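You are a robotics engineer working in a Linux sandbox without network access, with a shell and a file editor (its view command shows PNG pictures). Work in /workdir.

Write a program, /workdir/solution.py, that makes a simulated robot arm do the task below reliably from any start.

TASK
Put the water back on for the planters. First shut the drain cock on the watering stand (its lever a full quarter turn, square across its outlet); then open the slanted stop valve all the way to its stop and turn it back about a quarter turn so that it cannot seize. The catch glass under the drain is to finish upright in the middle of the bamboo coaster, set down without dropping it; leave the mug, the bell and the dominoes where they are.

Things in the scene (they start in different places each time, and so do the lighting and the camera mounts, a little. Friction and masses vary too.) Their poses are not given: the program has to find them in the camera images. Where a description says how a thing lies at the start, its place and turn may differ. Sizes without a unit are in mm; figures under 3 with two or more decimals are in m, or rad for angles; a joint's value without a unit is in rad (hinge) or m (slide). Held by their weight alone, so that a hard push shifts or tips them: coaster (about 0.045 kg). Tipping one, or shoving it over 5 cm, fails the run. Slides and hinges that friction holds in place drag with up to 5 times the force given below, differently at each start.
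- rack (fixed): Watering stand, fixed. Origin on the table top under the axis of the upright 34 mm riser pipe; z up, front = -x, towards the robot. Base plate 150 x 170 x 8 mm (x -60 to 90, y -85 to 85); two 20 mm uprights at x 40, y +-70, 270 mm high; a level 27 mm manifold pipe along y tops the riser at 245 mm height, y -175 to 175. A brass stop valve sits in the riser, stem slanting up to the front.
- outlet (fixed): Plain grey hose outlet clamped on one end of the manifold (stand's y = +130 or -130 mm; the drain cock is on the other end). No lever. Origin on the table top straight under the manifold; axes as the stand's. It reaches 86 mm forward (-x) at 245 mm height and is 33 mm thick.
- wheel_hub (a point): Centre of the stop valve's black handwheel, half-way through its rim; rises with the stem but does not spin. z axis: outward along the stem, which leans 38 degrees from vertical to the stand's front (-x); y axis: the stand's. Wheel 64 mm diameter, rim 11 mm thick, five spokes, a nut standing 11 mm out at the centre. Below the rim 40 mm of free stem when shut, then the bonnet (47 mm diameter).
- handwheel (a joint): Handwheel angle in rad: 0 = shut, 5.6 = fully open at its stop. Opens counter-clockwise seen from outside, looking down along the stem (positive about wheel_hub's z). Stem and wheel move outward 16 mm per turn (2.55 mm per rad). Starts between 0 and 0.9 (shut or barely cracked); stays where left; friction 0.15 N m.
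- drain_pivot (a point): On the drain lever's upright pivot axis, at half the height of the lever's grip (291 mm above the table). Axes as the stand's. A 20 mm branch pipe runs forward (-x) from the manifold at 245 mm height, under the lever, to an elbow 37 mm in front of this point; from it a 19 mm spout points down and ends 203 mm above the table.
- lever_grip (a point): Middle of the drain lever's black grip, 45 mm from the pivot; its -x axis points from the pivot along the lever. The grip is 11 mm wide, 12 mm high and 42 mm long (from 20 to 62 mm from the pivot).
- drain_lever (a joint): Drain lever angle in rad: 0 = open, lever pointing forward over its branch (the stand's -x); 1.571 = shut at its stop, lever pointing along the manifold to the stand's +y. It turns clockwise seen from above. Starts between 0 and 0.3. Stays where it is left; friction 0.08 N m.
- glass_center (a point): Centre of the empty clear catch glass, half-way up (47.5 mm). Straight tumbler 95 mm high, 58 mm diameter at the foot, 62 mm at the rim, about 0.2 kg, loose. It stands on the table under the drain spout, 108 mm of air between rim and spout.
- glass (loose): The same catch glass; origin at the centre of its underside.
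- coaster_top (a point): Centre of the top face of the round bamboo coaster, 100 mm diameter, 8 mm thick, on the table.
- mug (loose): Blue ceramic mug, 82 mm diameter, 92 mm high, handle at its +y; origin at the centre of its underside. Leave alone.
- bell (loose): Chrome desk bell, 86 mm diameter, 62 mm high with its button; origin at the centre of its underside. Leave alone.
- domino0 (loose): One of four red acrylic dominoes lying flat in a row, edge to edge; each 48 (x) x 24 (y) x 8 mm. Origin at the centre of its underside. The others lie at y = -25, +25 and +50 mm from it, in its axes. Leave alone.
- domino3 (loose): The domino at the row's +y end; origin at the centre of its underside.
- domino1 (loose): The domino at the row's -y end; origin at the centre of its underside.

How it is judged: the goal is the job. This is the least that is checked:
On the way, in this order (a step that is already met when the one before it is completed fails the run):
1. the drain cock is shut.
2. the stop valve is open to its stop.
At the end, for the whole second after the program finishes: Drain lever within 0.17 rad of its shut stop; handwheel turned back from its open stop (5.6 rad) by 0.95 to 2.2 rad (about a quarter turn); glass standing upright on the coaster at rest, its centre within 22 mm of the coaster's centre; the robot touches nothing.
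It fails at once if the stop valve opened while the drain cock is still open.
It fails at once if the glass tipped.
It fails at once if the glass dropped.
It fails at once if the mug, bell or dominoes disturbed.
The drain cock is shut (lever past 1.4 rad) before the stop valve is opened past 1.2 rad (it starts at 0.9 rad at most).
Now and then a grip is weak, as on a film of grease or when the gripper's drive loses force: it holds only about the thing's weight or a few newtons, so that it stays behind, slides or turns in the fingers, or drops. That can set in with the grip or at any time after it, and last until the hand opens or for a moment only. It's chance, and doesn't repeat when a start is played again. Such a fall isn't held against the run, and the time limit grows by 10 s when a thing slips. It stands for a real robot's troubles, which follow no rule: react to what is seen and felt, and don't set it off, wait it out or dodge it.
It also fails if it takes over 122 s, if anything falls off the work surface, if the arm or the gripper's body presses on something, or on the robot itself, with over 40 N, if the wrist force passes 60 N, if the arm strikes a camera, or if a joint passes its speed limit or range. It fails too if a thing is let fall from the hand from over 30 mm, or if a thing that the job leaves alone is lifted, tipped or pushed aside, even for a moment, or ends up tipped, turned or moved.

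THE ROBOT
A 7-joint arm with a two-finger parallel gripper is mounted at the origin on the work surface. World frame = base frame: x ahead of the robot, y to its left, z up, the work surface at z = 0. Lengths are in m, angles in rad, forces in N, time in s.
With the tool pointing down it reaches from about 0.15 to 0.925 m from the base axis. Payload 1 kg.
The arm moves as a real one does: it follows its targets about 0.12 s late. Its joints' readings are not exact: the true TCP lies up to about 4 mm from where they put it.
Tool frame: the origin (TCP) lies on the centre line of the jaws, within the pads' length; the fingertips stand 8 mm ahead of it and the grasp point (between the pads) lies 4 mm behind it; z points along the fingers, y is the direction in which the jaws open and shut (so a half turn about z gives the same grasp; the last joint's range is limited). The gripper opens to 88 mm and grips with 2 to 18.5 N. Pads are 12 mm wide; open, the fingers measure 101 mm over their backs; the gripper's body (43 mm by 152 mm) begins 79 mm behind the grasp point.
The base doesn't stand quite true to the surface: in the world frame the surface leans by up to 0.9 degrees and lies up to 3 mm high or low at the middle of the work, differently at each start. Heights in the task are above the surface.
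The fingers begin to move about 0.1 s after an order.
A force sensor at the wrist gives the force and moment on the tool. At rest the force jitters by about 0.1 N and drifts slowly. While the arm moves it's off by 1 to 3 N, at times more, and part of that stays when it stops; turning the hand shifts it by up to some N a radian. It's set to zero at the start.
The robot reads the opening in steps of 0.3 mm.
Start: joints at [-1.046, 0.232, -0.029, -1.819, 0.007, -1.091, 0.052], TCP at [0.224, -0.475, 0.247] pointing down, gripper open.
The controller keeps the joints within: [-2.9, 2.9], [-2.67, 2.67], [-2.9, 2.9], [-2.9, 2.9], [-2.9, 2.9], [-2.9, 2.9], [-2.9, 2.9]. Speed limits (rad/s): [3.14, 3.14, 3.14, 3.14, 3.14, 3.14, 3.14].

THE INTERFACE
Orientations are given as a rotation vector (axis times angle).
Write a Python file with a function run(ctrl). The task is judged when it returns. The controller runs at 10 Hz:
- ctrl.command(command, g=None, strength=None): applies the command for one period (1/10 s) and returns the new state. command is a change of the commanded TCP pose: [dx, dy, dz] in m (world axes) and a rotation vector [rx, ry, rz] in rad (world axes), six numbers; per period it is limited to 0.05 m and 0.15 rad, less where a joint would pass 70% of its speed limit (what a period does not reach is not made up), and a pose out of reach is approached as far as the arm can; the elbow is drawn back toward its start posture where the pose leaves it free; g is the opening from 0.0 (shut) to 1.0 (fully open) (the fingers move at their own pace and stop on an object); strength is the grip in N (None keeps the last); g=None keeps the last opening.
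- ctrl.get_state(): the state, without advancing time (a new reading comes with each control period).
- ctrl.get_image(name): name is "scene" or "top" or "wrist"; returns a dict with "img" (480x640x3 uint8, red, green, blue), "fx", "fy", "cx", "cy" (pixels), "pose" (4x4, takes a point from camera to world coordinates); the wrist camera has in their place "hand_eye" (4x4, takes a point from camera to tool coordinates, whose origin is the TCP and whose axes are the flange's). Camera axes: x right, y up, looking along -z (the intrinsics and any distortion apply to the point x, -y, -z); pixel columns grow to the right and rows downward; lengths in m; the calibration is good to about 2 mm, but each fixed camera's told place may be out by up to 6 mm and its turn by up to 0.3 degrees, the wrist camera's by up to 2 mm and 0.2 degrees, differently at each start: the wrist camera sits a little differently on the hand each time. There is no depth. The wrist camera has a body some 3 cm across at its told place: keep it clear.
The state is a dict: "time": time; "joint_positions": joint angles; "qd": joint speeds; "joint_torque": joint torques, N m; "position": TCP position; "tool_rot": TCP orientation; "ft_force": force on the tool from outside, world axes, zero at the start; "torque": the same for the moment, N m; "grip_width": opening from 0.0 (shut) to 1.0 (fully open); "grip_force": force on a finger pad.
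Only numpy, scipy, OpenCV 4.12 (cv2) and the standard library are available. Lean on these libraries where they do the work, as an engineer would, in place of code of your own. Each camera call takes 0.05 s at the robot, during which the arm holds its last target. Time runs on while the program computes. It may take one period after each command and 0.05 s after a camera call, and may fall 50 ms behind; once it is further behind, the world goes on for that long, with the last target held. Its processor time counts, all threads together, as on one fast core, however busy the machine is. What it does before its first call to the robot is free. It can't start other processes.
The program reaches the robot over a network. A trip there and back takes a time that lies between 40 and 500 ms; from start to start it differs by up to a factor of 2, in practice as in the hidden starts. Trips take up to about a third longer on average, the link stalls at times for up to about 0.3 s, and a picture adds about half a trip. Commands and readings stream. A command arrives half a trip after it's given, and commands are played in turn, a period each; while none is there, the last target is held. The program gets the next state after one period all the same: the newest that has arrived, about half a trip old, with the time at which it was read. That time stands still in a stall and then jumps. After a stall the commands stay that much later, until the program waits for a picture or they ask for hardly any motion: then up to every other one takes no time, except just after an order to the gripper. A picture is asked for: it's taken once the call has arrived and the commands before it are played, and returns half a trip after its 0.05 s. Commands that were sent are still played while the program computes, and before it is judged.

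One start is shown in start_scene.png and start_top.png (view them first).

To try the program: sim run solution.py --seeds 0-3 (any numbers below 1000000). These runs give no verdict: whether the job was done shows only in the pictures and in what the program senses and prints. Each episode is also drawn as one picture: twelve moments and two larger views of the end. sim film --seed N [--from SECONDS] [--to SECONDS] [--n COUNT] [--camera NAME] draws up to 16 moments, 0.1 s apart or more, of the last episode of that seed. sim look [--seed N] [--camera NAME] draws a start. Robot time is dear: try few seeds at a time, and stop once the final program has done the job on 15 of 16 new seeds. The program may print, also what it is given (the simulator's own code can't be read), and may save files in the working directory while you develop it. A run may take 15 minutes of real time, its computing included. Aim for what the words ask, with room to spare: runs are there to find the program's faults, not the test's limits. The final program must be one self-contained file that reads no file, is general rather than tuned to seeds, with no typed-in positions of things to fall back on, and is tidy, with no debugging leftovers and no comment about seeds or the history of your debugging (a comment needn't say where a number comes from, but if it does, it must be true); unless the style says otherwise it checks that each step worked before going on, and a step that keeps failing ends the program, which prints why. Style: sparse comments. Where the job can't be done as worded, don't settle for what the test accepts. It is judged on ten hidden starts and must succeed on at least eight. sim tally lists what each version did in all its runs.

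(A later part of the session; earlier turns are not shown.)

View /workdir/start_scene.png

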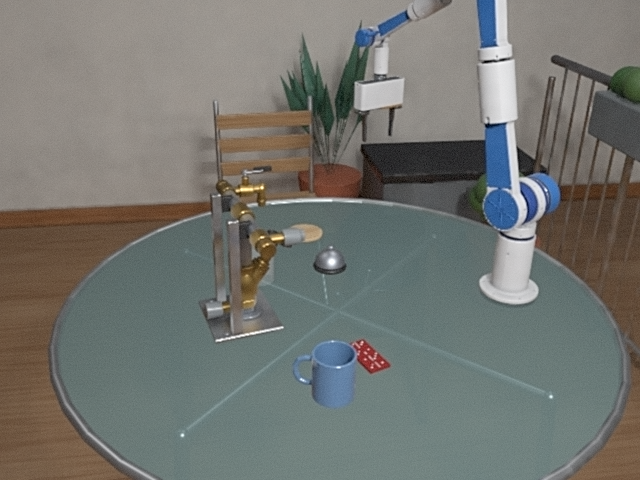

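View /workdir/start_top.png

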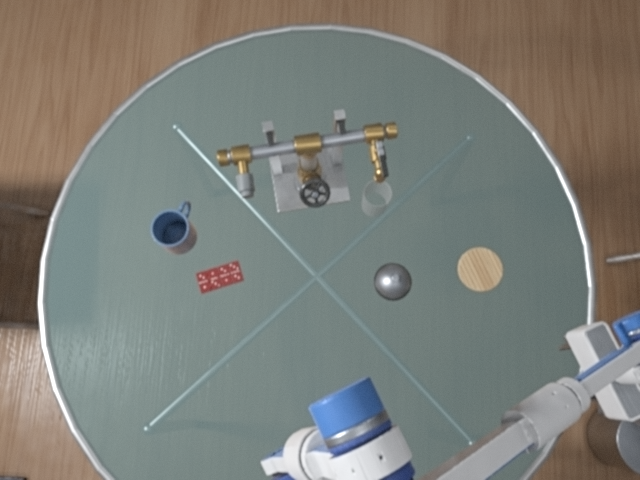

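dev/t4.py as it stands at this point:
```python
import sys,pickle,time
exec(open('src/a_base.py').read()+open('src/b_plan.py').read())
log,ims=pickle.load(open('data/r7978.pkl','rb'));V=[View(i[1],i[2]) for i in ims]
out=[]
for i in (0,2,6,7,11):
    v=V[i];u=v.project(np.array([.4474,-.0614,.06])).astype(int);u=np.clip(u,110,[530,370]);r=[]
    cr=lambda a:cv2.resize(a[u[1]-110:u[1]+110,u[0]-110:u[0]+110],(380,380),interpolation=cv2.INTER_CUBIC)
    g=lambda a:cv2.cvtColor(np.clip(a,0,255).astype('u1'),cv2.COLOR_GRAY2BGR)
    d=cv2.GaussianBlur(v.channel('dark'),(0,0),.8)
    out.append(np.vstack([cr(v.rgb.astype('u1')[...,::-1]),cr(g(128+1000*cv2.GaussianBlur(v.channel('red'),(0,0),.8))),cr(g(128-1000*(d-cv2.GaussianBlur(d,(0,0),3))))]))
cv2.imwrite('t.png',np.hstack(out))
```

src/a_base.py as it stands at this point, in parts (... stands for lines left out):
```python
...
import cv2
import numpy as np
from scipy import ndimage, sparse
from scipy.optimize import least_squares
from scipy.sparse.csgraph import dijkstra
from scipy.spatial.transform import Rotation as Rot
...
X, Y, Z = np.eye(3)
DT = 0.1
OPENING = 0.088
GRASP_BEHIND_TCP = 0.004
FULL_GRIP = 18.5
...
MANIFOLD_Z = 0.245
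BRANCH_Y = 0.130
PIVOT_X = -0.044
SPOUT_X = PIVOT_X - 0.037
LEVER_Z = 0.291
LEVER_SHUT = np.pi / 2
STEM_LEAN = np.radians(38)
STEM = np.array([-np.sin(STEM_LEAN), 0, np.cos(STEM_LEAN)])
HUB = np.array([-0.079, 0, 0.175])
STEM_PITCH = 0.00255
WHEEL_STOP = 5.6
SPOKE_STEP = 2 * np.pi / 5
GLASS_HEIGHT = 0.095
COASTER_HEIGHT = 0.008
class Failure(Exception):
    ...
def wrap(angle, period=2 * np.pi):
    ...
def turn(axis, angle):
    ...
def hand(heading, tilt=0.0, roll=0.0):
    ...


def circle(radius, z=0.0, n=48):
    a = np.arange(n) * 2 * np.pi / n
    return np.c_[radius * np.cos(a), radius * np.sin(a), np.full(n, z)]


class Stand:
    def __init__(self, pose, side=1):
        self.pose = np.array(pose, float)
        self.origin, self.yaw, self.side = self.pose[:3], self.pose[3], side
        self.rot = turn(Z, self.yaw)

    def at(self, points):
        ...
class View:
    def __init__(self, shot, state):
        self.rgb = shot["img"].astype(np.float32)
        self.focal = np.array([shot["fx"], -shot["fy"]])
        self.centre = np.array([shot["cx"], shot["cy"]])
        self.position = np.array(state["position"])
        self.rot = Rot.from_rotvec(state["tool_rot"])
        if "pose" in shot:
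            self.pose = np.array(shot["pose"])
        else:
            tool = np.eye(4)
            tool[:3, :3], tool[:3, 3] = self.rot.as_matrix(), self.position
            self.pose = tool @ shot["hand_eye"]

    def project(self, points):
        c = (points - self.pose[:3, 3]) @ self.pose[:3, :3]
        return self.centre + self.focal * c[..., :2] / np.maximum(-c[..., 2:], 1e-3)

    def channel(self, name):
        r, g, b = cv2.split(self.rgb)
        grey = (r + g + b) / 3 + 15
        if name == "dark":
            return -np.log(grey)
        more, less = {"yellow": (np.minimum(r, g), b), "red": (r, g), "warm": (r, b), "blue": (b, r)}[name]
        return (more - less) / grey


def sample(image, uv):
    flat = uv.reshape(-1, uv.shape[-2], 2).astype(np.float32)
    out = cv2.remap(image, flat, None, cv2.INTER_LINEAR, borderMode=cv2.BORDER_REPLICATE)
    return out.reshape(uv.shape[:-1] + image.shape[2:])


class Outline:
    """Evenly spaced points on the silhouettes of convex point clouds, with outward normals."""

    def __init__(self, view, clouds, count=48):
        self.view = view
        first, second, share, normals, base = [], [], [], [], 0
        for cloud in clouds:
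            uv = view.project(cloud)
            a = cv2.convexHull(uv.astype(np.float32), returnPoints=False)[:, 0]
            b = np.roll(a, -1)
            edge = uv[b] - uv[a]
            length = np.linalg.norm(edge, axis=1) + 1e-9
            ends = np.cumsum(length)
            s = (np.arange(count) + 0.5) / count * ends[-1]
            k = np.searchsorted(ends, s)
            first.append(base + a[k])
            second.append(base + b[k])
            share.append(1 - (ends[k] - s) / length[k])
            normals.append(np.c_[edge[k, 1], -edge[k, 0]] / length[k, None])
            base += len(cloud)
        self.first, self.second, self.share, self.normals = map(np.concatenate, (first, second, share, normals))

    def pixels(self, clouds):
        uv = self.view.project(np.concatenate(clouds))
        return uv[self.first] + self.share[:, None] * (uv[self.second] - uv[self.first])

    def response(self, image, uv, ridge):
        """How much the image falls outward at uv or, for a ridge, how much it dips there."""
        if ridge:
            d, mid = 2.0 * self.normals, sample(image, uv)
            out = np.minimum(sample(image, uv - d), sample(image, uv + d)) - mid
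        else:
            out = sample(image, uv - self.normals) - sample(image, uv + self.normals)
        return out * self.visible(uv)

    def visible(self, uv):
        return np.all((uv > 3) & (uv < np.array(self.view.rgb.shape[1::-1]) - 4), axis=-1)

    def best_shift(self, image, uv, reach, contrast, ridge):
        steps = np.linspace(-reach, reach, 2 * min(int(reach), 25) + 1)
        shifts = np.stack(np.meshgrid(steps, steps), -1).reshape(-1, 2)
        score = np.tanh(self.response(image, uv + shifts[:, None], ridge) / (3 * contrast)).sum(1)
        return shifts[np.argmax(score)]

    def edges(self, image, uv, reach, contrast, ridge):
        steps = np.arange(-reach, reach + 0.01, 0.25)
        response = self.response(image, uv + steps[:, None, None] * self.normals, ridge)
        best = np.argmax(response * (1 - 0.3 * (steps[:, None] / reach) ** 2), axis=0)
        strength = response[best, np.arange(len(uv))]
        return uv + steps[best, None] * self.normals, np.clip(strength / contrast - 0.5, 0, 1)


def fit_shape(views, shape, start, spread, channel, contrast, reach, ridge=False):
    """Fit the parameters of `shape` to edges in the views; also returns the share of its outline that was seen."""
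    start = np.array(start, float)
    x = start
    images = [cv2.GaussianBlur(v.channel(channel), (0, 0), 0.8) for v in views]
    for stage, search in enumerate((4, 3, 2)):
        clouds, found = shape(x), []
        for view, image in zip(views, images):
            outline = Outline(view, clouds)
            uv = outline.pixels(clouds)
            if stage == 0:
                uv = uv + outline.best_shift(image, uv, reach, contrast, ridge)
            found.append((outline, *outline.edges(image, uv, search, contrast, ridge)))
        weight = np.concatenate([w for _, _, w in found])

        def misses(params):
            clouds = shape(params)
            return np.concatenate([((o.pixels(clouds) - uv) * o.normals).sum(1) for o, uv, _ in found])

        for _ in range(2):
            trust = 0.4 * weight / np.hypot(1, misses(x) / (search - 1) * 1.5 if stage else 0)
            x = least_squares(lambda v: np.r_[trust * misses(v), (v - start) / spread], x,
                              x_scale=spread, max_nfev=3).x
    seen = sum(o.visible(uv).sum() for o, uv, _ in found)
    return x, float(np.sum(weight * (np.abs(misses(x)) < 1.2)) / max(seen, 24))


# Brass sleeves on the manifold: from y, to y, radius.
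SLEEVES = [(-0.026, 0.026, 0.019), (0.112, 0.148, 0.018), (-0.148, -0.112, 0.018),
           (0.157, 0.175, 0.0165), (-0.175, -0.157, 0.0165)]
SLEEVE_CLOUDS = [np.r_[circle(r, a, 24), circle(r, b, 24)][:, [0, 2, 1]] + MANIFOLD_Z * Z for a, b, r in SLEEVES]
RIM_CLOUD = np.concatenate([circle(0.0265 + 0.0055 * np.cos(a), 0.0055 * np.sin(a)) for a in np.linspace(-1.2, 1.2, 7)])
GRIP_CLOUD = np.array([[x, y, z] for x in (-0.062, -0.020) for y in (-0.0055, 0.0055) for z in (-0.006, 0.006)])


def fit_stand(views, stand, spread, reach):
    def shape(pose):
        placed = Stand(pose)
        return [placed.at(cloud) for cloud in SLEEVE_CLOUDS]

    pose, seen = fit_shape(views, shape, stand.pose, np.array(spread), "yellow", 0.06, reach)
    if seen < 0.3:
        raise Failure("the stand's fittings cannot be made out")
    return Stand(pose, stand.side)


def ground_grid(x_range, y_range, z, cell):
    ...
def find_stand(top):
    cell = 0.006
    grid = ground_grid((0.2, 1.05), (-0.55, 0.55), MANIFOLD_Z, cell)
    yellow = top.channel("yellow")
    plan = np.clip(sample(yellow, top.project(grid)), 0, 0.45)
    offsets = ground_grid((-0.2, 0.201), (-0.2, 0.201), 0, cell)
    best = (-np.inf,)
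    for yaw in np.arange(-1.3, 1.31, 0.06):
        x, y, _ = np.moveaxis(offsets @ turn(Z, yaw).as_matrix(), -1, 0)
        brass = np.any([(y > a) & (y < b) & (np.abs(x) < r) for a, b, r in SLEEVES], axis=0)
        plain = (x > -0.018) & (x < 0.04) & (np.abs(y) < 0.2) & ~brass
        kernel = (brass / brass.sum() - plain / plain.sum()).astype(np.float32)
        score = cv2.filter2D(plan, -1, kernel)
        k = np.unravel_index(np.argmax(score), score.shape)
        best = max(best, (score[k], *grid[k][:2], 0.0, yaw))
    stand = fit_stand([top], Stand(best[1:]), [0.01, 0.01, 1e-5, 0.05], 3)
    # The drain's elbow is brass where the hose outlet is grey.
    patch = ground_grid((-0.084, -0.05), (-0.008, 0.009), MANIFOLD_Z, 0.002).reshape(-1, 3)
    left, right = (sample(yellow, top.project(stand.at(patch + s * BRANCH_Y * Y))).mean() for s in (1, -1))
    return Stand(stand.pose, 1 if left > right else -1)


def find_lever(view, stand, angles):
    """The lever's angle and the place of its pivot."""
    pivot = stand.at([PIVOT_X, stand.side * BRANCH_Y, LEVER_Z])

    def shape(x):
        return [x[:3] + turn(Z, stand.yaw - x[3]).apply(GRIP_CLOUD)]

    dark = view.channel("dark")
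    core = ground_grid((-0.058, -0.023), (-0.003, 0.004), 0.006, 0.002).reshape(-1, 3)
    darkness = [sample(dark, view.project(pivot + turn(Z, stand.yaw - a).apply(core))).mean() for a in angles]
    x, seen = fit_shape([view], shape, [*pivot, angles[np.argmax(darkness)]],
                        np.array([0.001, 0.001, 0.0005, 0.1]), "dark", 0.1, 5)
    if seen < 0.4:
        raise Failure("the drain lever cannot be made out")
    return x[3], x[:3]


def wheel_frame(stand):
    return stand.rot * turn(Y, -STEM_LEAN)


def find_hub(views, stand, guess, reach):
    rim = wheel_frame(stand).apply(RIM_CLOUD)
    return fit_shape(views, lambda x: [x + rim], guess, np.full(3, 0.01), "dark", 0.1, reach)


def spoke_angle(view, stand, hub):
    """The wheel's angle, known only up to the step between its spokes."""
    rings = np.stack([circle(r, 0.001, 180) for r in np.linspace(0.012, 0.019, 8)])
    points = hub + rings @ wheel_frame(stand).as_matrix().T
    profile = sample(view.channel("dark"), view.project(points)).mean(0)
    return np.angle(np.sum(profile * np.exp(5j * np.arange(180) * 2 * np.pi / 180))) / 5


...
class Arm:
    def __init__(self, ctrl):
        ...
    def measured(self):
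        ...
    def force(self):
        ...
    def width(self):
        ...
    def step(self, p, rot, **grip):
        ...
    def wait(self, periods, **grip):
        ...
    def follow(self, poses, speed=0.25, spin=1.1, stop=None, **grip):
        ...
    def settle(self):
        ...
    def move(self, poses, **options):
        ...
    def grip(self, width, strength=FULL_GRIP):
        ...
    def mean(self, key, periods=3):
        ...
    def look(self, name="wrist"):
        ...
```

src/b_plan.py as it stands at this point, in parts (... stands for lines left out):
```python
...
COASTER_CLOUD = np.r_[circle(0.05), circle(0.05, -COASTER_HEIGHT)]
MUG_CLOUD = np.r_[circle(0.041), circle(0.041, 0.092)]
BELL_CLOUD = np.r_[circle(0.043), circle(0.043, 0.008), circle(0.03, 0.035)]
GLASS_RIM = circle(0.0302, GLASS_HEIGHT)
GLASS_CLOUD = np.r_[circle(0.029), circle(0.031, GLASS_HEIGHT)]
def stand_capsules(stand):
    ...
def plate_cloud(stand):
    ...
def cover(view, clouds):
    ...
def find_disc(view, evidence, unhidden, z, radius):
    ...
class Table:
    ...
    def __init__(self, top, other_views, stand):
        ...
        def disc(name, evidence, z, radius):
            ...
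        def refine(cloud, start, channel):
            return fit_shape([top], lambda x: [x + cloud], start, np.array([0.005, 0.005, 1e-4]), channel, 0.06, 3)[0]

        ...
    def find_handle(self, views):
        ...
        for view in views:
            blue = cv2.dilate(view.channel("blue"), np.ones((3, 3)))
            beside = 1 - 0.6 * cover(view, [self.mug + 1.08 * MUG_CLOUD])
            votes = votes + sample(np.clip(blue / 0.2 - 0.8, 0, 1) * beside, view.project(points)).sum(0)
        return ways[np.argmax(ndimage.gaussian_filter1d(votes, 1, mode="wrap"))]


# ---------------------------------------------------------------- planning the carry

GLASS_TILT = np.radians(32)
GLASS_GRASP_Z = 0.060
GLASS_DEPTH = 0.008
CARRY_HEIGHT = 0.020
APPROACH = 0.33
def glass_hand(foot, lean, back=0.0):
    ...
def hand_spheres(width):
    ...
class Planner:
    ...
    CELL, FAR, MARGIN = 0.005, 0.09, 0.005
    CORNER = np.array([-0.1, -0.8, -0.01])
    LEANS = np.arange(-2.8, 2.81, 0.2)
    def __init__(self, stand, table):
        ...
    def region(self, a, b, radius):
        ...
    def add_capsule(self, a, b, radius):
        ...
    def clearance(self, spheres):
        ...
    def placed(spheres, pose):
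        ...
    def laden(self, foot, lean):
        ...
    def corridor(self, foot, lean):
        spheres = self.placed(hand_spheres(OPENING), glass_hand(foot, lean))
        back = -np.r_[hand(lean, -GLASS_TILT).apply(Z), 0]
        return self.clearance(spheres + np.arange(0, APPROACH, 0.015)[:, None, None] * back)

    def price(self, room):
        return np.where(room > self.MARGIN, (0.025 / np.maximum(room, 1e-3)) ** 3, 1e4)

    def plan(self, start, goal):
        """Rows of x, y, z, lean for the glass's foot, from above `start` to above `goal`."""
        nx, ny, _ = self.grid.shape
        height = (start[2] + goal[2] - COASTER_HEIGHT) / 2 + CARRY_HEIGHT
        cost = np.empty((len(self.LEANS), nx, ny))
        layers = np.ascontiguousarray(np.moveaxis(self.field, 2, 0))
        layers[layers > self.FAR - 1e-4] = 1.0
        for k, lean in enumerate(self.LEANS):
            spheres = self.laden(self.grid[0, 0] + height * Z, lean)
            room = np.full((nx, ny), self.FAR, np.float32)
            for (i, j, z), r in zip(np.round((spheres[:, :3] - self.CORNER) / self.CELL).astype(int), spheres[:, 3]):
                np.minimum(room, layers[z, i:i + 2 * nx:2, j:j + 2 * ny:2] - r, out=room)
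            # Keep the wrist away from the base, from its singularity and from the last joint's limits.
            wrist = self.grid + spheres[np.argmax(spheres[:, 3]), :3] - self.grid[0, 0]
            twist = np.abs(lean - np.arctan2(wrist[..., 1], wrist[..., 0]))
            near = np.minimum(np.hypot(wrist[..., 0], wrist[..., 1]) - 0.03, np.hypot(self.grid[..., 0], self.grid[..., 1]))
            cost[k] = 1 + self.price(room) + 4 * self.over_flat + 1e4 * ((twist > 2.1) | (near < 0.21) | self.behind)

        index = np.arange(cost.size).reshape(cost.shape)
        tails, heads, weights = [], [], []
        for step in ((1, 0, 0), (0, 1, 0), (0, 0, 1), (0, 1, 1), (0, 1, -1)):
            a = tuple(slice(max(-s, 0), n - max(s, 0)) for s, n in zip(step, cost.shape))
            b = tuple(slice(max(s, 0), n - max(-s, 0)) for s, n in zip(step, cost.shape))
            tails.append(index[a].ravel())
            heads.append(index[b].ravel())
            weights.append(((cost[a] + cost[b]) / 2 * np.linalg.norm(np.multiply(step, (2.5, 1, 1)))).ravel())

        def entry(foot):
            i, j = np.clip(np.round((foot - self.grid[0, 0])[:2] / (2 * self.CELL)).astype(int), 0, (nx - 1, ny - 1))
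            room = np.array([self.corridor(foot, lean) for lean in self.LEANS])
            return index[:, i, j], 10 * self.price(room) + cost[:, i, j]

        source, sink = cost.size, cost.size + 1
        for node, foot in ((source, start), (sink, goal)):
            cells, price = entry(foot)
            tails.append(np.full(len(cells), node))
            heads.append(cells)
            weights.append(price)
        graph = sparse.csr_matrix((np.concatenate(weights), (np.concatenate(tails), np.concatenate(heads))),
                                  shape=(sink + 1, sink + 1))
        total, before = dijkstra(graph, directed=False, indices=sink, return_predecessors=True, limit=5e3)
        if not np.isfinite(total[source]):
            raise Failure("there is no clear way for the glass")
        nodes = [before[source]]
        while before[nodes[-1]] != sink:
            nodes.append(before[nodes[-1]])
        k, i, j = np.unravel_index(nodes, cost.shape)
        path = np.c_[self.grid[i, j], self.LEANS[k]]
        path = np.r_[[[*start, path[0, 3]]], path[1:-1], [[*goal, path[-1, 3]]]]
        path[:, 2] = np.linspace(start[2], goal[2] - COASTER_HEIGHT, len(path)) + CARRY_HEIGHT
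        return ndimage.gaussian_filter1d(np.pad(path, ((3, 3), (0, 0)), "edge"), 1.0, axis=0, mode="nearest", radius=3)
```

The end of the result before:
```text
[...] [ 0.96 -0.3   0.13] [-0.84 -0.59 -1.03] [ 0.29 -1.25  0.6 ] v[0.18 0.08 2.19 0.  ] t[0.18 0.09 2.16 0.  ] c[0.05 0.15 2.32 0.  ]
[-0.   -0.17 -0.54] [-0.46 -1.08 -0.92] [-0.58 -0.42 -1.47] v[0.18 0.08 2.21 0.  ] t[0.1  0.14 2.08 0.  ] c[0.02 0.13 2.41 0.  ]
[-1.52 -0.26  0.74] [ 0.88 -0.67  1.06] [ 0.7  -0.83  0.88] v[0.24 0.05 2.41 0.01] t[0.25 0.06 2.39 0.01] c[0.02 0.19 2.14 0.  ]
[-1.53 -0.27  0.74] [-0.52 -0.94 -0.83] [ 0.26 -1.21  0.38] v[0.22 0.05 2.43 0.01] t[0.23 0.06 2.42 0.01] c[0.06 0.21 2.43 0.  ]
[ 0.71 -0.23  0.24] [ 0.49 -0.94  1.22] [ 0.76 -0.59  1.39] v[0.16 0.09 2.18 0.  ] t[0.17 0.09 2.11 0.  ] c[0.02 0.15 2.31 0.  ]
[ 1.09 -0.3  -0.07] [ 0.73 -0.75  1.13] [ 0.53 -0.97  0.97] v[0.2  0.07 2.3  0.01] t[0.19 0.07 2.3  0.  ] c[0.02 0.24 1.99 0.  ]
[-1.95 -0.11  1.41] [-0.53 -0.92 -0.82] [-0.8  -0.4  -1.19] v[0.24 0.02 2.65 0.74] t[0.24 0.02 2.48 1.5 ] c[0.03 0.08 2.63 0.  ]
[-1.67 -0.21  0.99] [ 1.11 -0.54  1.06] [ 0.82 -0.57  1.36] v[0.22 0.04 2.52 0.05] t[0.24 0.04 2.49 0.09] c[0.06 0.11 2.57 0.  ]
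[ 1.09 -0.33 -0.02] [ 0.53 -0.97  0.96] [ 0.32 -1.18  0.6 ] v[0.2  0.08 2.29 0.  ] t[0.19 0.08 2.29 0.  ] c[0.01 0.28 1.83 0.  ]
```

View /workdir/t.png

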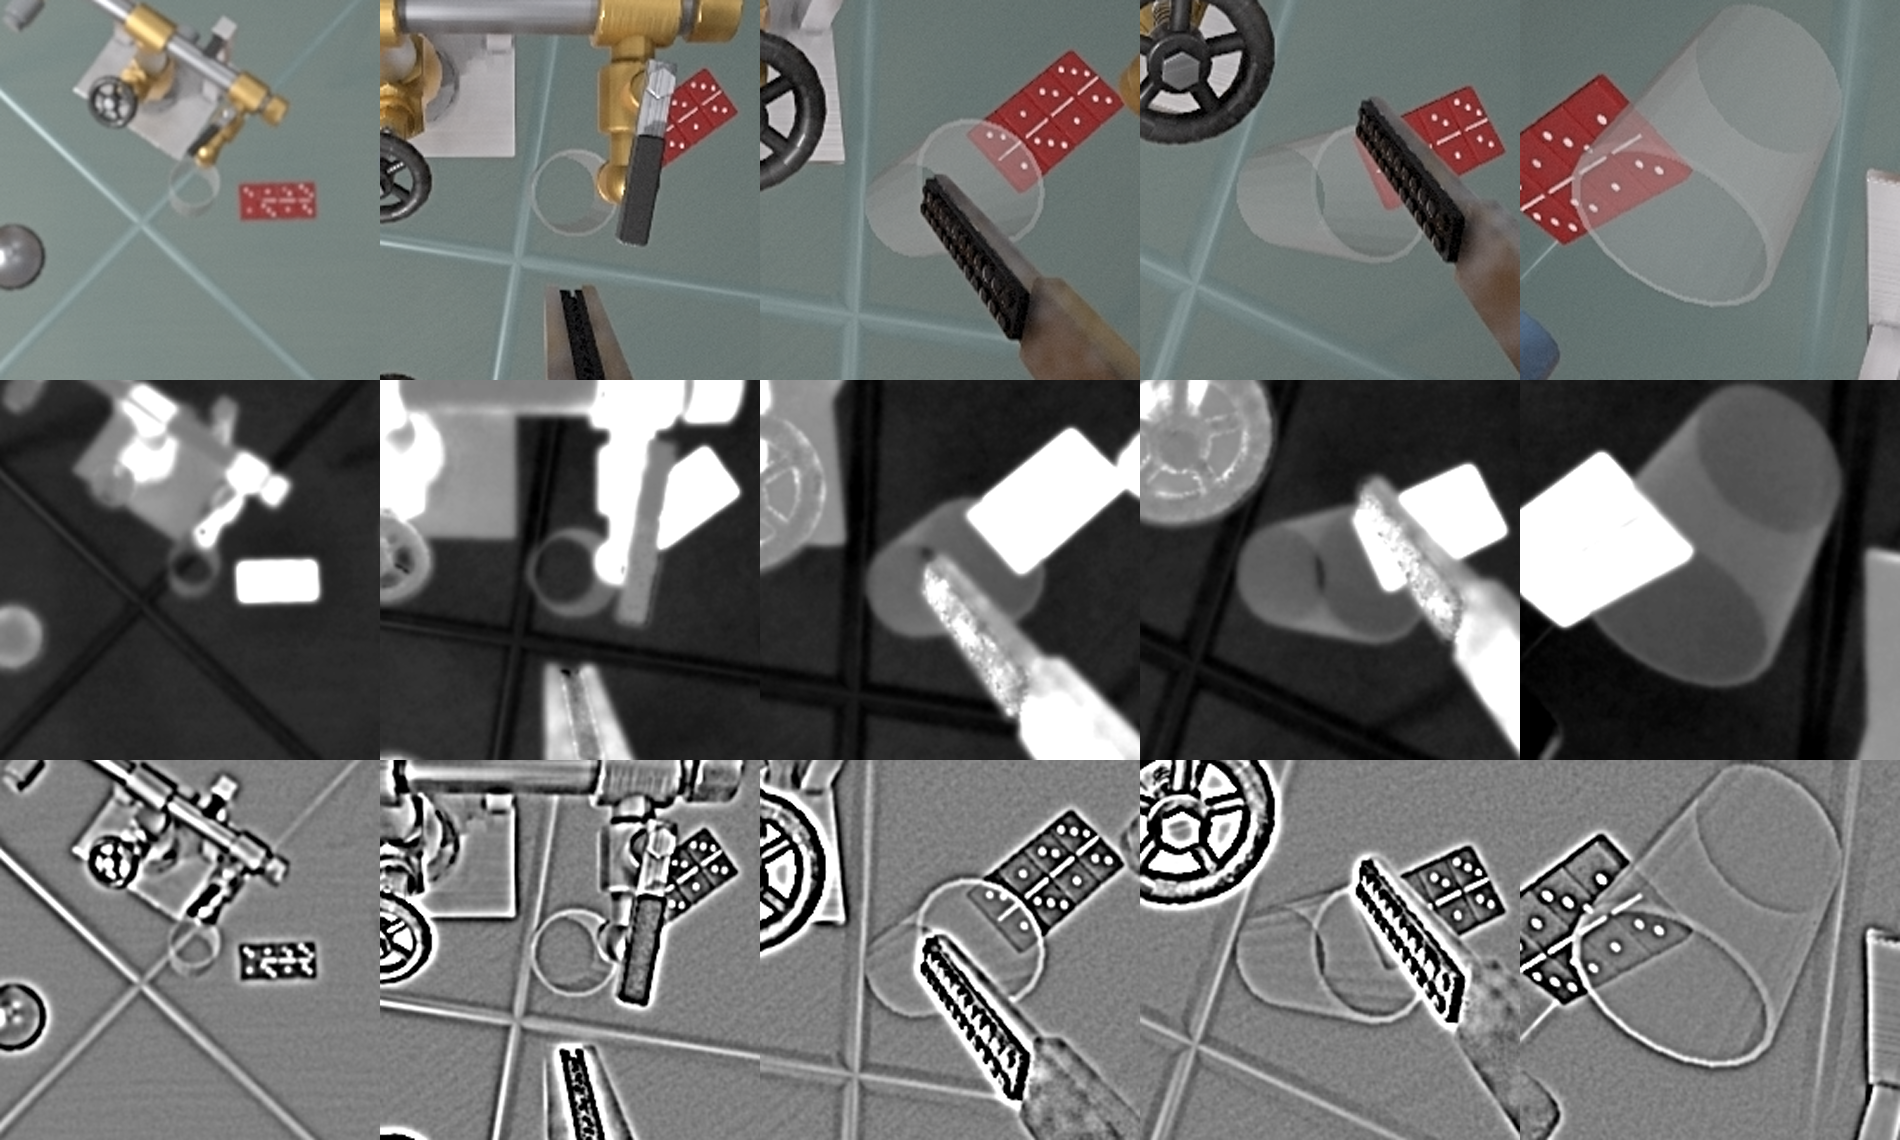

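```bash
cd /workdir; python3 - <<'E'
s=open('src/a_base.py').read()
a=s.index("class Outline:");b=s.index("# Brass sleeves")
s=s[:a]+'''class Outline:
    """Points on the silhouettes of convex point clouds in one view, and the picture's edges near them.

    `kind` is "edge" where the channel falls outward, "either" where it may also rise, "ridge" for a thin dip.
    """

    def __init__(self, view, clouds, channel, contrast, kind="edge", count=48):
        self.view, self.contrast, self.kind = view, contrast, kind
        self.image = view.smooth(channel)
        first, second, share, normals, base = [], [], [], [], 0
        for cloud in clouds:
            uv = view.project(cloud)
            a = cv2.convexHull(uv.astype(np.float32), returnPoints=False)[:, 0]
            b = np.roll(a, -1)
            edge = uv[b] - uv[a]
            length = np.linalg.norm(edge, axis=1) + 1e-9
            ends = np.cumsum(length)
            s = (np.arange(count) + 0.5) / count * ends[-1]
            k = np.searchsorted(ends, s)
            first.append(base + a[k])
            second.append(base + b[k])
            share.append(1 - (ends[k] - s) / length[k])
            normals.append(np.c_[edge[k, 1], -edge[k, 0]] / length[k, None])
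            base += len(cloud)
        self.first, self.second, self.share, self.normals = map(np.concatenate, (first, second, share, normals))

    def pixels(self, clouds, shift=0.0):
        points = np.concatenate(clouds)
        return self.view.project(points[self.first] + self.share[:, None] * (points[self.second] - points[self.first]) + shift)

    def response(self, uv):
        reach = self.normals * (2.5 if self.kind == "ridge" else 1.2)
        inner, outer = sample(self.image, uv - reach), sample(self.image, uv + reach)
        if self.kind == "ridge":
            out = np.minimum(inner, outer) - sample(self.image, uv)
        else:
            out = np.abs(inner - outer) if self.kind == "either" else inner - outer
        return out * self.view.shows(uv) / self.contrast

    def lock(self, clouds, reach):
        uv = self.pixels(clouds)
        steps = np.arange(-reach, reach + 0.01, 0.25)
        response = self.response(uv + steps[:, None, None] * self.normals)
        best = np.argmax(response * (1 - 0.3 * (steps[:, None] / reach) ** 2), axis=0)
        self.found = uv + steps[best, None] * self.normals
        self.weight = np.clip(response[best, np.arange(len(uv))] - 0.5, 0, 1)

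    def misses(self, clouds):
        return ((self.pixels(clouds) - self.found) * self.normals).sum(1)


def shifts(reach, step, a=X, b=Y):
    u = np.arange(-round(reach / step), round(reach / step) + 1) * step
    return (u[:, None, None] * a + u[:, None] * b).reshape(-1, 3)


def fit_shape(views, cues, start, spread, search):
    """Fit a shape's parameters (position first) to the views; also returns the share of its outline that was seen.

    A cue is a function from parameters to clouds, followed by the Outline settings. `search` lists shifts to try first.
    """
    def outlines(params):
        return [(shape, Outline(view, shape(params), *settings)) for shape, *settings in cues for view in views]

    start, spread = np.array(start, float), np.array(spread)
    x = start.copy()
    score = sum(np.tanh(np.maximum(o.response(o.pixels(shape(x), search[:, None])), -0.5) / 2).sum(1)
                for shape, o in outlines(x))
    x[:3] += search[np.argmax(score)]
    for reach in (4, 3, 2):
        parts = outlines(x)
        for shape, outline in parts:
            outline.lock(shape(x), reach)
        weight = np.concatenate([o.weight for _, o in parts])

        def misses(params):
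            return np.concatenate([o.misses(shape(params)) for shape, o in parts])

        for _ in range(2):
            trust = 0.4 * weight / np.hypot(1, 1.5 * misses(x) / (reach - 1))
            x = least_squares(lambda v: np.r_[trust * misses(v), (v - start) / spread], x, x_scale=spread, max_nfev=2).x
    shown = sum(o.view.shows(o.found).sum() for _, o in parts)
    return x, float(np.sum(weight * (np.abs(misses(x)) < 1.2)) / max(shown, 24))


'''+s[b:]
s=s.replace('''    def channel(self, name):''','''    def shows(self, uv):
        return np.all((uv > 3) & (uv < np.array(self.rgb.shape[1::-1]) - 4), axis=-1)

    def smooth(self, name):
        if name not in self.smoothed:
            self.smoothed[name] = cv2.GaussianBlur(self.channel(name), (0, 0), 0.8)
        return self.smoothed[name]

    def channel(self, name):''').replace('''        self.focal =''','''        self.smoothed = {}
        self.focal =''')
s=s.replace('''def fit_stand(views, stand, spread, reach):''','''def fit_stand(view, stand, spread, reach):''')
s=s.replace('''fit_shape(views, shape, stand.pose, np.array(spread), "yellow", 0.06, reach)''','''fit_shape([view], [(shape, "yellow", 0.06)], stand.pose, spread, shifts(reach, 0.0015))''')
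s=s.replace('''fit_stand([top], Stand(best[1:]), [0.01, 0.01, 1e-5, 0.05], 3)''','''fit_stand(top, Stand(best[1:]), [0.01, 0.01, 1e-5, 0.05], 0.005)''')
s=s.replace('''fit_shape([view], shape, [*pivot, angles[np.argmax(darkness)]],
                        np.array([0.001, 0.001, 0.0005, 0.1]), "dark", 0.1, 5)''','''fit_shape([view], [(shape, "dark", 0.1)], [*pivot, angles[np.argmax(darkness)]],
                        [0.002, 0.002, 0.001, 0.1], shifts(0.003, 0.001))''')
a=s.index("def find_hub");b=s.index("def spoke_angle")
s=s[:a]+'''def find_hub(view, stand, guess, reach):
    frame = wheel_frame(stand)
    rim = frame.apply(RIM_CLOUD)
    hub, seen = fit_shape([view], [(lambda x: [x + rim], "dark", 0.1)], guess, np.full(3, 0.01),
                          frame.apply(shifts(reach, 0.001)))
    if seen < 0.4:
        raise Failure("the handwheel cannot be made out")
    return hub


'''+s[b:]
s=s.replace('''class Stand:''','''def swing(start, end, count=8):
    """Poses between two rows of x, y, z, heading, tilt, roll."""
    return [(row[:3], hand(*row[3:])) for row in np.linspace(start, end, count + 1)[1:]]


class Stand:''')
open('src/a_base.py','w').write(s)
s=open('src/b_plan.py').read()
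s=s.replace('''fit_shape([top], lambda x: [x + cloud], start, np.array([0.005, 0.005, 1e-4]), channel, 0.06, 3)[0]''','''fit_shape([top], [(lambda x: [x + cloud], channel, 0.06)], start, [0.005, 0.005, 1e-4],
                             shifts(0.006, 0.002))[0]''')
s=s.replace('''# ---------------------------------------------------------------- planning''','''def find_coaster(view, guess):
    centre, seen = fit_shape([view], [(lambda x: [x + COASTER_CLOUD], "warm", 0.04)], guess, [0.006, 0.006, 0.003],
                             shifts(0.012, 0.001))
    return centre if seen > 0.4 else guess


def glass_cues(place):
    return [(lambda x: [place(x, GLASS_CLOUD)], "red", 0.012, "either", 64),
            (lambda x: [place(x, GLASS_RIM)], "dark", 0.025, "ridge")]


def find_glass(views, guess, reach, z_spread=0.002):
    """The foot of the upright glass, and the share of its outline that was seen."""
    return fit_shape(views, glass_cues(lambda x, cloud: x + cloud), guess, [reach, reach, z_spread], shifts(reach, 0.0015))


def find_held_glass(view, guess):
    """As find_glass, for a glass that may have slid or swung between the pads; also returns its tilt."""
    jaws = view.rot.apply(Y)

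    def place(x, cloud):
        return x[:3] + GLASS_GRASP_Z * Z + turn(jaws, x[3]).apply(cloud - GLASS_GRASP_Z * Z)

    x, seen = fit_shape([view], glass_cues(place), [*guess, 0], [0.01, 0.01, 0.02, 0.1],
                        shifts(0.024, 0.001, Z, np.cross(jaws, Z) * 0.5))
    return place(x, np.zeros(3)), x[3], seen


# ---------------------------------------------------------------- planning''')
open('src/b_plan.py','w').write(s)
E
cat > src/c_task.py <<'E'
# ---------------------------------------------------------------- the job

def report(arm, text):
    print(f"{arm.state['time']:5.1f} s  {text}")


def survey(arm):
    top, scene = arm.look("top"), arm.look("scene")
    rough = find_stand(top)
    above = rough.at([-0.12, rough.side * 0.09, 0.37]), hand(rough.yaw, 0.3)
    arm.move([(np.r_[arm.p[:2], 0.36], arm.rot), above], speed=0.35, g=0.0)
    view = arm.look()
    stand = fit_stand(view, rough, [0.008, 0.008, 0.004, 0.01], 0.021)
    # The stand is seen by both cameras, which takes out most of the top camera's mounting error.
    top.pose[:3, 3] += stand.origin - rough.origin
    table = Table(top, [scene, view], stand)
    report(arm, f"stand at {stand.origin.round(3)}, yaw {stand.yaw:.2f}; coaster at {table.coaster.round(3)}")
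    return stand, table, view


def shut_drain(arm, stand, view):
    """Sweep the lever round with the back of the shut fingers until its stop is felt."""
    angles = np.arange(-0.05, 1.65, 0.03)
    angle, pivot = find_lever(view, stand, angles[angles < 0.4])

    def beside(a, gap=0.0, up=0.0):
        return pivot + turn(Z, stand.yaw - a).apply([-0.048, -0.012 - gap, up - 0.004]), hand(stand.yaw - a)

    def push():
        return arm.rot.inv().apply(arm.force)[1]

    for _ in range(3):
        arm.move([beside(angle, 0.009, 0.03)], speed=0.15)
        free = arm.force
        if not arm.follow([beside(angle, 0.009)], speed=0.04, stop=lambda: arm.force[2] - free[2] > 10):
            raise Failure("the fingers met something beside the drain lever")
        arm.follow([beside(a) for a in np.linspace(angle, max(angle, 1.4), 15)], speed=0.05, spin=0.8)
        drag, felt = -np.inf, False
        for a in np.arange(1.4, 1.85, 0.015):
            arm.step(*beside(a))
            if a < 1.55:
                drag = max(drag, push())
            elif push() > drag + 4:
                felt = True
                break
        arm.follow([beside(1.52, 0.005)], speed=0.05)
        arm.move([beside(1.52, 0.005, 0.05)], speed=0.15)
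        angle, pivot = find_lever(arm.look(), stand, angles)
        report(arm, f"drain lever at {angle:.2f} rad, drag {drag:.1f} N, stop felt: {felt}")
        if felt and angle > LEVER_SHUT - 0.07:
            return
    raise Failure("the drain cock does not shut")


class Valve:
    """Turns the handwheel by its rim, following its spokes in the wrist camera to catch any slip."""
    REACH = 1.6
    CHUNK = 1.05

    def __init__(self, arm, stand):
        self.arm, self.stand = arm, stand
        self.axis = stand.rot.apply(STEM)
        self.angle, self.roll, self.sightings, self.holding = 0.45, 0.0, [], False
        self.seat = stand.at(HUB) - self.rise(self.angle)
        self.give = np.zeros(3)
        self.slips = 0

    def rise(self, angle):
        return self.axis * STEM_PITCH * min(angle, WHEEL_STOP)

    def pose(self, roll, angle, out=0.0):
        p = self.seat + self.rise(angle) + self.give + self.axis * (out - GRASP_BEHIND_TCP)
        return p, hand(self.stand.yaw, STEM_LEAN, roll)

    def measured_roll(self):
        return self.roll + (self.pose(self.roll, 0)[1].inv() * self.arm.measured()[1]).as_rotvec()[2]

    def observe(self, likely, reach=0.006):
        """Update the wheel's angle, taking the spoke that lies nearest to `likely`."""
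        view = self.arm.look()
        hub = find_hub(view, self.stand, self.seat + self.rise(likely), reach)
        self.angle = likely + wrap(spoke_angle(view, self.stand, hub) - likely, SPOKE_STEP)
        self.sightings.append((hub - self.rise(self.angle), view.rot.as_matrix()[:, :2]))

    def centre(self):
        """Separate the stem's place from the camera's mounting error, which turns with the hand."""
        rows = [np.c_[np.eye(3), sideways] for _, sideways in self.sightings] + [np.c_[np.zeros((2, 3)), 0.3 * np.eye(2)]]
        seen = np.concatenate([seat for seat, _ in self.sightings] + [np.zeros(2)])
        self.seat = np.linalg.lstsq(np.concatenate(rows), seen, rcond=None)[0][:3]

    def approach(self):
        arm, stand = self.arm, self.stand
        arm.move([(stand.at([-0.16, 0, 0.345]), hand(stand.yaw, 0.3)), self.pose(0, self.angle, 0.07)], g=1.0)
        self.observe(self.angle, 0.015)
        self.centre()
        # The roll at which the last joint is in the middle of its range.
        self.middle = float(np.clip(-arm.state["joint_positions"][6], -2.2, 2.2))
        self.roll_to(self.middle + self.REACH, 0.045)

    def roll_to(self, roll, out=0.0):
        rolls = np.linspace(self.roll, roll, 5)[1:]
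        self.arm.move([self.pose(r, self.angle, out) for r in rolls], speed=0.1, spin=1.3)
        self.roll = roll

    def release(self):
        if self.holding:
            self.arm.grip(OPENING)
        self.holding = False
        self.give = np.zeros(3)

    def take_hold(self, direction):
        self.release()
        self.roll_to(self.middle + direction * self.REACH)
        self.observe(self.angle)
        self.centre()
        self.arm.follow([self.pose(self.roll, self.angle)], speed=0.03)
        self.free_force, self.free_torque = self.arm.mean("ft_force", 2), np.array(self.arm.state["torque"])
        self.arm.grip(0.04)
        self.holding = True
        if not 0.058 < self.arm.width < 0.068:
            raise Failure("the fingers did not close on the handwheel")

    def twist(self, amount):
        """Turn the hand by `amount`, yielding to side loads; returns the peak torque and how far the wheel lagged."""
        arm, before, start, was = self.arm, self.angle, self.roll, self.measured_roll()
        progress = np.cumsum(np.convolve(np.ones(int(np.ceil(abs(amount) / 0.09))), np.ones(3)))
        torques = []
        for share in np.r_[progress / progress[-1], np.ones(3)]:
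            load = arm.force - self.free_force
            self.give = np.clip(self.give + 1.5e-5 * np.sign(load) * np.maximum(np.abs(load) - 2, 0), -0.006, 0.006)
            arm.step(*self.pose(start - share * amount, before + share * amount))
            torques.append(abs((arm.state["torque"] - self.free_torque) @ self.axis))
        self.roll = start - amount
        self.observe(before + amount / 2)
        torques.append(abs((arm.state["torque"] - self.free_torque) @ self.axis))
        turned = was - self.measured_roll()
        print("   ", round(amount,2), round(turned,2), round(self.angle,2), np.round([np.median(torques),max(torques)],2), round(arm.width*1e3,1), (self.give*1e3).round(1), load.round(1), arm.state["joint_positions"][4:].round(2))
        return max(torques), abs(turned) - abs(self.angle - before)

    def advance(self, goal):
        """One step toward `goal`, taking a new hold when the roll is used up or the last one slipped."""
        left = goal - self.angle
        direction = np.sign(left)
        if not self.holding or self.REACH + direction * (self.roll - self.middle) < min(abs(left), 0.4):
            self.take_hold(direction)
            left = goal - self.angle
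        room = min(abs(left), self.REACH + direction * (self.roll - self.middle))
        return self.twist(direction * room / np.ceil(room / self.CHUNK - 0.05))

    def check_hold(self, lag):
        if lag > 0.3 or self.arm.width < 0.061:
            report(self.arm, f"the grip slipped on the handwheel at {self.angle:.2f} rad")
            self.release()
            self.slips += 1
            if self.slips > 6:
                raise Failure("the handwheel keeps slipping in the fingers")

    def open_fully(self):
        running = []
        for _ in range(20):
            torque, lag = self.advance(WHEEL_STOP + 0.17)
            firm = bool(running) and torque > min(np.median(running) + 0.15, 0.7)
            if self.angle > WHEEL_STOP - 0.08 and lag > 0.06 and firm:
                report(self.arm, f"valve at its stop: {self.angle:.2f} rad, {torque:.2f} N m against {np.median(running):.2f}")
                return self.check_hold(0)
            running.append(torque)
            self.check_hold(lag if self.angle < WHEEL_STOP - 0.08 else np.inf if lag > 0.06 else 0)
        raise Failure("the stop valve does not reach its stop")

    def back_off(self):
        goal = self.angle - np.pi / 2
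        for _ in range(10):
            if abs(self.angle - goal) > 0.12:
                self.check_hold(self.advance(goal)[1])
                continue
            self.release()
            self.roll_to(self.roll, 0.06)
            self.observe(self.angle)
            if abs(self.angle - goal) < 0.2:
                return report(self.arm, f"valve turned back to {self.angle:.2f} rad")
        raise Failure("the stop valve does not turn back")


class Glass:
    def __init__(self, arm, stand, table):
        self.arm, self.stand, self.table = arm, stand, table
        self.planner = Planner(stand, table)
        self.foot = stand.at([SPOUT_X, stand.side * BRANCH_Y, 0])

    def go_above(self, start):
        """From `start` (x, y, z, heading, tilt, roll), over the top of everything, to the glass's approach."""
        high = np.r_[start[:2], 0.36, start[3] - start[5], 0, 0]
        entry = np.r_[glass_hand(self.foot, self.lean, APPROACH)[0], self.lean, -GLASS_TILT, 0]
        self.arm.move(swing(start, high) + swing(high, entry), speed=0.3)

    def locate(self, reach, z_spread=0.002):
        self.arm.move([glass_hand(self.foot, self.lean, 0.11)], speed=0.2)
        view = self.arm.look()
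        foot, seen = find_glass([view], self.foot, reach, z_spread)
        print("    glass", foot.round(4), (foot - self.foot).round(4), round(seen, 2))
        if seen < 0.3:
            raise Failure("no upright glass is to be seen")
        self.foot = foot
        return view

    def pick_up(self):
        arm = self.arm
        arm.move([glass_hand(self.foot, self.lean, 0.075)], speed=0.1)
        arm.move([glass_hand(self.foot, self.lean)], speed=0.08)
        for width in np.linspace(0.08, 0.056, 5):
            arm.wait(1, g=width / OPENING, strength=FULL_GRIP)
        arm.grip(0.04)
        if not 0.055 < arm.width < 0.066:
            raise Failure("the fingers did not close on the glass")
        self.check(self.foot)

    def check(self, nominal):
        view = self.arm.look()
        foot, tilt, seen = find_held_glass(view, nominal)
        print("    held", round(self.arm.state["time"],1), ((foot - nominal) * 1e3).round(1), round(tilt, 3), round(seen, 2), round(self.arm.width * 1e3, 1), round(self.arm.state["grip_force"], 1), self.arm.force.round(1))
        return view, foot

    def deliver(self, start):
        arm = self.arm
        self.lean = self.planner.plan(self.foot, self.table.coaster)[0, 3]
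        self.go_above(start)
        self.locate(0.03)
        path = self.planner.plan(self.foot, self.table.coaster, self.lean)
        self.pick_up()
        arm.move([glass_hand(path[0, :3], self.lean)], speed=0.05)
        self.check(path[0, :3])
        for leg in np.array_split(path, int(np.ceil(len(path) / 25))):
            arm.move([glass_hand(row[:3], row[3]) for row in leg], speed=0.1, spin=0.7)
            view, foot = self.check(leg[-1, :3])
        self.lean = path[-1, 3]
        coaster = find_coaster(view, self.table.coaster)
        print("    coaster", (coaster - self.table.coaster).round(4))
        nominal = path[-1, :3] + (coaster - foot) * [1, 1, 0]
        arm.move([glass_hand(nominal, self.lean)], speed=0.05)
        free = arm.mean("ft_force")
        for k in range(40):
            nominal = nominal - 0.0007 * Z
            arm.step(*glass_hand(nominal, self.lean))
            if arm.force[2] - free[2] > 3:
                break
        arm.settle()
        print("    down", k, foot[2] - coaster[2], (arm.force - free).round(1))
        arm.grip(OPENING)
        self.foot = coaster
        view = self.locate(0.03)
        print("    final", (self.foot - find_coaster(view, coaster)).round(4))


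def run(ctrl):
    arm = Arm(ctrl)
    try:
        stand, table, view = survey(arm)
        shut_drain(arm, stand, view)
        valve = Valve(arm, stand)
        valve.approach()
        valve.open_fully()
        valve.back_off()
        Glass(arm, stand, table).deliver(np.r_[arm.p, stand.yaw, STEM_LEAN, valve.roll])
    except Failure as why:
        report(arm, f"giving up: {why}")
E
python3 - <<'E'
s=open('/workdir/src/b_plan.py').read()
s=s.replace("def plan(self, start, goal):","def plan(self, start, goal, first_lean=None):")
s=s.replace('''            cells, price = entry(foot)
''','''            cells, price = entry(foot)
            if node == source and first_lean is not None:
                price = price + 200 * (np.abs(self.LEANS - first_lean) > 0.01)
''')
open('/workdir/src/b_plan.py','w').write(s)
E
cat > dev/b.sh <<'E'
cat src/a_base.py src/b_plan.py src/c_task.py > solution.py; cat solution.py dev/logwrap.py > dev/x.py
E
sh dev/b.sh; cat > dev/t5.py <<'E'
import sys,pickle,time
exec(open('solution.py').read())
np.set_printoptions(precision=4,suppress=True,linewidth=150)
log,ims=pickle.load(open('data/r7978.pkl','rb'));V=[View(i[1],i[2]) for i in ims]
r=find_stand(V[0]);s=fit_stand(V[2],r,[.008,.008,.004,.01],.021);print(r.pose,s.pose)
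V[0].pose[:3,3]+=s.origin-r.origin;T=Table(V[0],V[1:3],s);print(T.coaster,find_coaster(V[2],T.coaster),find_coaster(V[3],T.coaster),find_coaster(V[5],T.coaster),T.handle)
for i in (2,3,4,5):print(find_lever(V[i],s,np.arange(-.05,1.65,.03)))
for i in (2,6,7,11,17):
    t=time.time();print(find_glass([V[i]],s.at([SPOUT_X,-.13,0]),.03),s.at([SPOUT_X,-.13,0]),time.time()-t)
for i in range(6,18):
    t=time.time();h=find_hub(V[i],s,s.at(HUB),.015);print(h,spoke_angle(V[i],s,h),time.time()-t)
E
python3 dev/t5.py
```

```text
[ 0.5983 -0.0158  0.     -0.6291] [ 0.593  -0.0143  0.0034 -0.638 ]
[0.4505 0.3772 0.0114] [0.4526 0.3823 0.0135] [0.4537 0.382  0.0137] [0.4555 0.3817 0.0124] [0.9914 0.1305 0.    ]
(np.float64(0.14463753330229945), array([ 0.4811, -0.0934,  0.2943]))
(np.float64(0.15979008076874174), array([ 0.4801, -0.0932,  0.2942]))
(np.float64(1.5877361608692433), array([ 0.4819, -0.094 ,  0.2943]))
(np.float64(1.5921978217633366), array([ 0.482 , -0.0933,  0.2943]))
(array([ 0.4485, -0.0591,  0.0033]), 0.8536475045340401) [ 0.4505 -0.0705  0.0034] 0.10973119735717773
(array([ 0.4477, -0.0585,  0.0027]), 0.6769211632864816) [ 0.4505 -0.0705  0.0034] 0.07575273513793945
(array([ 0.4479, -0.0594,  0.003 ]), 0.5607166971479144) [ 0.4505 -0.0705  0.0034] 0.14287638664245605
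(array([ 0.4505, -0.0606,  0.0026]), 0.7635465349469867) [ 0.4505 -0.0705  0.0034] 0.14204168319702148
(array([ 0.4505, -0.0609,  0.0027]), 0.8330136707850865) [ 0.4505 -0.0705  0.0034] 0.12536287307739258
[0.5282 0.0328 0.1782] 0.2827897998627836 0.04026985168457031
[0.5282 0.032  0.1784] 0.27650555316529635 0.03815865516662598
[0.5281 0.0319 0.1785] 0.30307030232191434 0.04326319694519043
[0.5276 0.0308 0.1816] 0.03677986258070784 0.044744253158569336
Traceback (most recent call last):
  File "/workdir/dev/t5.py", line 11, in <module>
    t=time.time();h=find_hub(V[i],s,s.at(HUB),.015);print(h,spoke_angle(V[i],s,h),time.time()-t)
                    ~~~~~~~~^^^^^^^^^^^^^^^^^^^^^^^
  File "<string>", line 274, in find_hub
Failure: the handwheel cannot be made out
```

```bash
cd /workdir; python3 - <<'E'
s=open('src/a_base.py').read()
s=s.replace('''    hub, seen = fit_shape([view], [(lambda x: [x + rim], "dark", 0.1)], guess, np.full(3, 0.01),
                          frame.apply(shifts(reach, 0.001)))''','''    search = frame.apply(np.concatenate([shifts(reach, 0.001) + z * Z for z in (-0.005, -0.0025, 0, 0.0025, 0.005)]))
    hub, seen = fit_shape([view], [(lambda x: [x + rim], "dark", 0.1)], guess, np.full(3, 0.01), search)''')
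open('src/a_base.py','w').write(s)
E
sh dev/b.sh; sed -i 's/s.at(HUB),.015)/s.at(HUB+STEM*.00255*[0,0,0,1,2,3,3,3,4,5,5,5][i-6]),.008)/' dev/t5.py; python3 dev/t5.py | tail -12 && sim run dev/x.py --seeds 0
```

```text
[0.5282 0.0328 0.1782] 0.2827897998627836 0.0512394905090332
[0.5282 0.032  0.1784] 0.276213586369019 0.05447959899902344
[0.5281 0.0319 0.1785] 0.30307030232191434 0.06205916404724121
[0.5276 0.0309 0.1816] 0.037331403444092845 0.050269126892089844
[0.5284 0.032  0.1849] -0.2327041458722082 0.03919672966003418
[0.5284 0.0351 0.1869] -0.48802182529839416 0.027712583541870117
[0.5283 0.0349 0.1869] -0.49806192476032585 0.04344940185546875
[0.5242 0.0348 0.1845] -0.5232178277192819 0.04775691032409668
[0.5238 0.0337 0.1877] 0.4656976525477205 0.04575753211975098
[0.5245 0.0348 0.191 ] 0.19012991816016236 0.044399261474609375
[0.5254 0.037  0.1918] 0.6009213139869084 0.052025556564331055
[0.5251 0.0372 0.1919] 0.582936820702366 0.03200078010559082
seed 0: ran (86.67 s, 1.12 s of it while the program computed)
  peaks (forces smoothed over 0.04 s; joint_speed as a share of its limit): {'wrist_N': 14.75, 'joint_speed': 0.66}
  printed:
      5.7 s  stand at [ 0.593 -0.014  0.003], yaw -0.64; coaster at [0.451 0.377 0.011]
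     14.2 s  drain lever at 1.59 rad, drag 3.1 N, stop felt: True
        1.07 1.06 1.37 [0.19 0.21] 63.5 [-0.4  0.   0.2] [-5.  -0.3  3.8] [-1.13 -0.56  0.66]
        1.07 1.07 2.41 [0.16 0.19] 63.5 [-0.3 -0.6  0.2] [ 2.8 -6.6  0.9] [-1.13 -0.57 -0.42]
        1.07 1.07 3.49 [0.16 0.19] 63.5 [ 0.5 -1.5  0.5] [ 4.3 -4.9  2.9] [-1.13 -0.57 -1.49]
        0.77 0.77 4.23 [0.16 0.18] 63.5 [ 0.   0.  -0.3] [-0.9  0.3 -3.3] [-1.05 -0.53  0.89]
        0.77 0.77 5.02 [0.16 0.18] 63.5 [-0.1  0.  -0.4] [-2.   1.  -2.2] [-1.07 -0.55  0.13]
        0.75 0.74 5.57 [0.16 1.14] 63.5 [-0.2  0.  -0.3] [-3.7  0.7  3.6] [-1.08 -0.57 -0.61]
     41.9 s  valve at its stop: 5.57 rad, 1.14 N m against 0.19
        -0.79 -0.78 4.81 [0.19 1.07] 63.5 [-0.3 -0.4  0.7] [-3.1 -3.4  6.3] [-1.06 -0.55  0.15]
        -0.8 -0.81 4.0 [0.18 0.2 ] 63.5 [-0.8 -0.8  0.9] [-3.3 -3.4  0.3] [-1.03 -0.52  0.94]
     48.0 s  valve turned back to 4.02 rad
        glass [ 0.452  -0.0617  0.0039] [0.0014 0.0087 0.0005] 0.79
        held 62.8 [-1.8 -0.6  0.4] -0.005 0.8 61.2 18.5 [ 0.9 -0.8 -0.7]
        held 64.4 [-2.1 -0.8  0.2] -0.001 0.74 61.2 18.5 [ 1.  -1.  -1.5]
        held 68.5 [-1.  -0.8  0.9] -0.014 0.62 61.2 18.5 [ 0.8 -0.4 -1.3]
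        held 74.1 [-0.9 -1.3  0.2] -0.002 0.79 61.2 18.5 [ 0.5 -0.2 -1.4]
        held 79.7 [-0.9 -0.8  0. ] -0.003 0.79 61.2 18.5 [ 0.4 -0.2 -1.4]
        coaster [-0.0019  0.0004  0.0032]
        down 15 0.008806983508399924 [-0.7 -0.8  8.7]
        glass [0.4501 0.3809 0.0154] [0.0013 0.0032 0.0008] 0.8
        final [ 0.0009  0.0026 -0.0005]
    data/r7978.pkl
seed 0 drawn, picture: /workdir/pics/film_3_0.png
1 run
```

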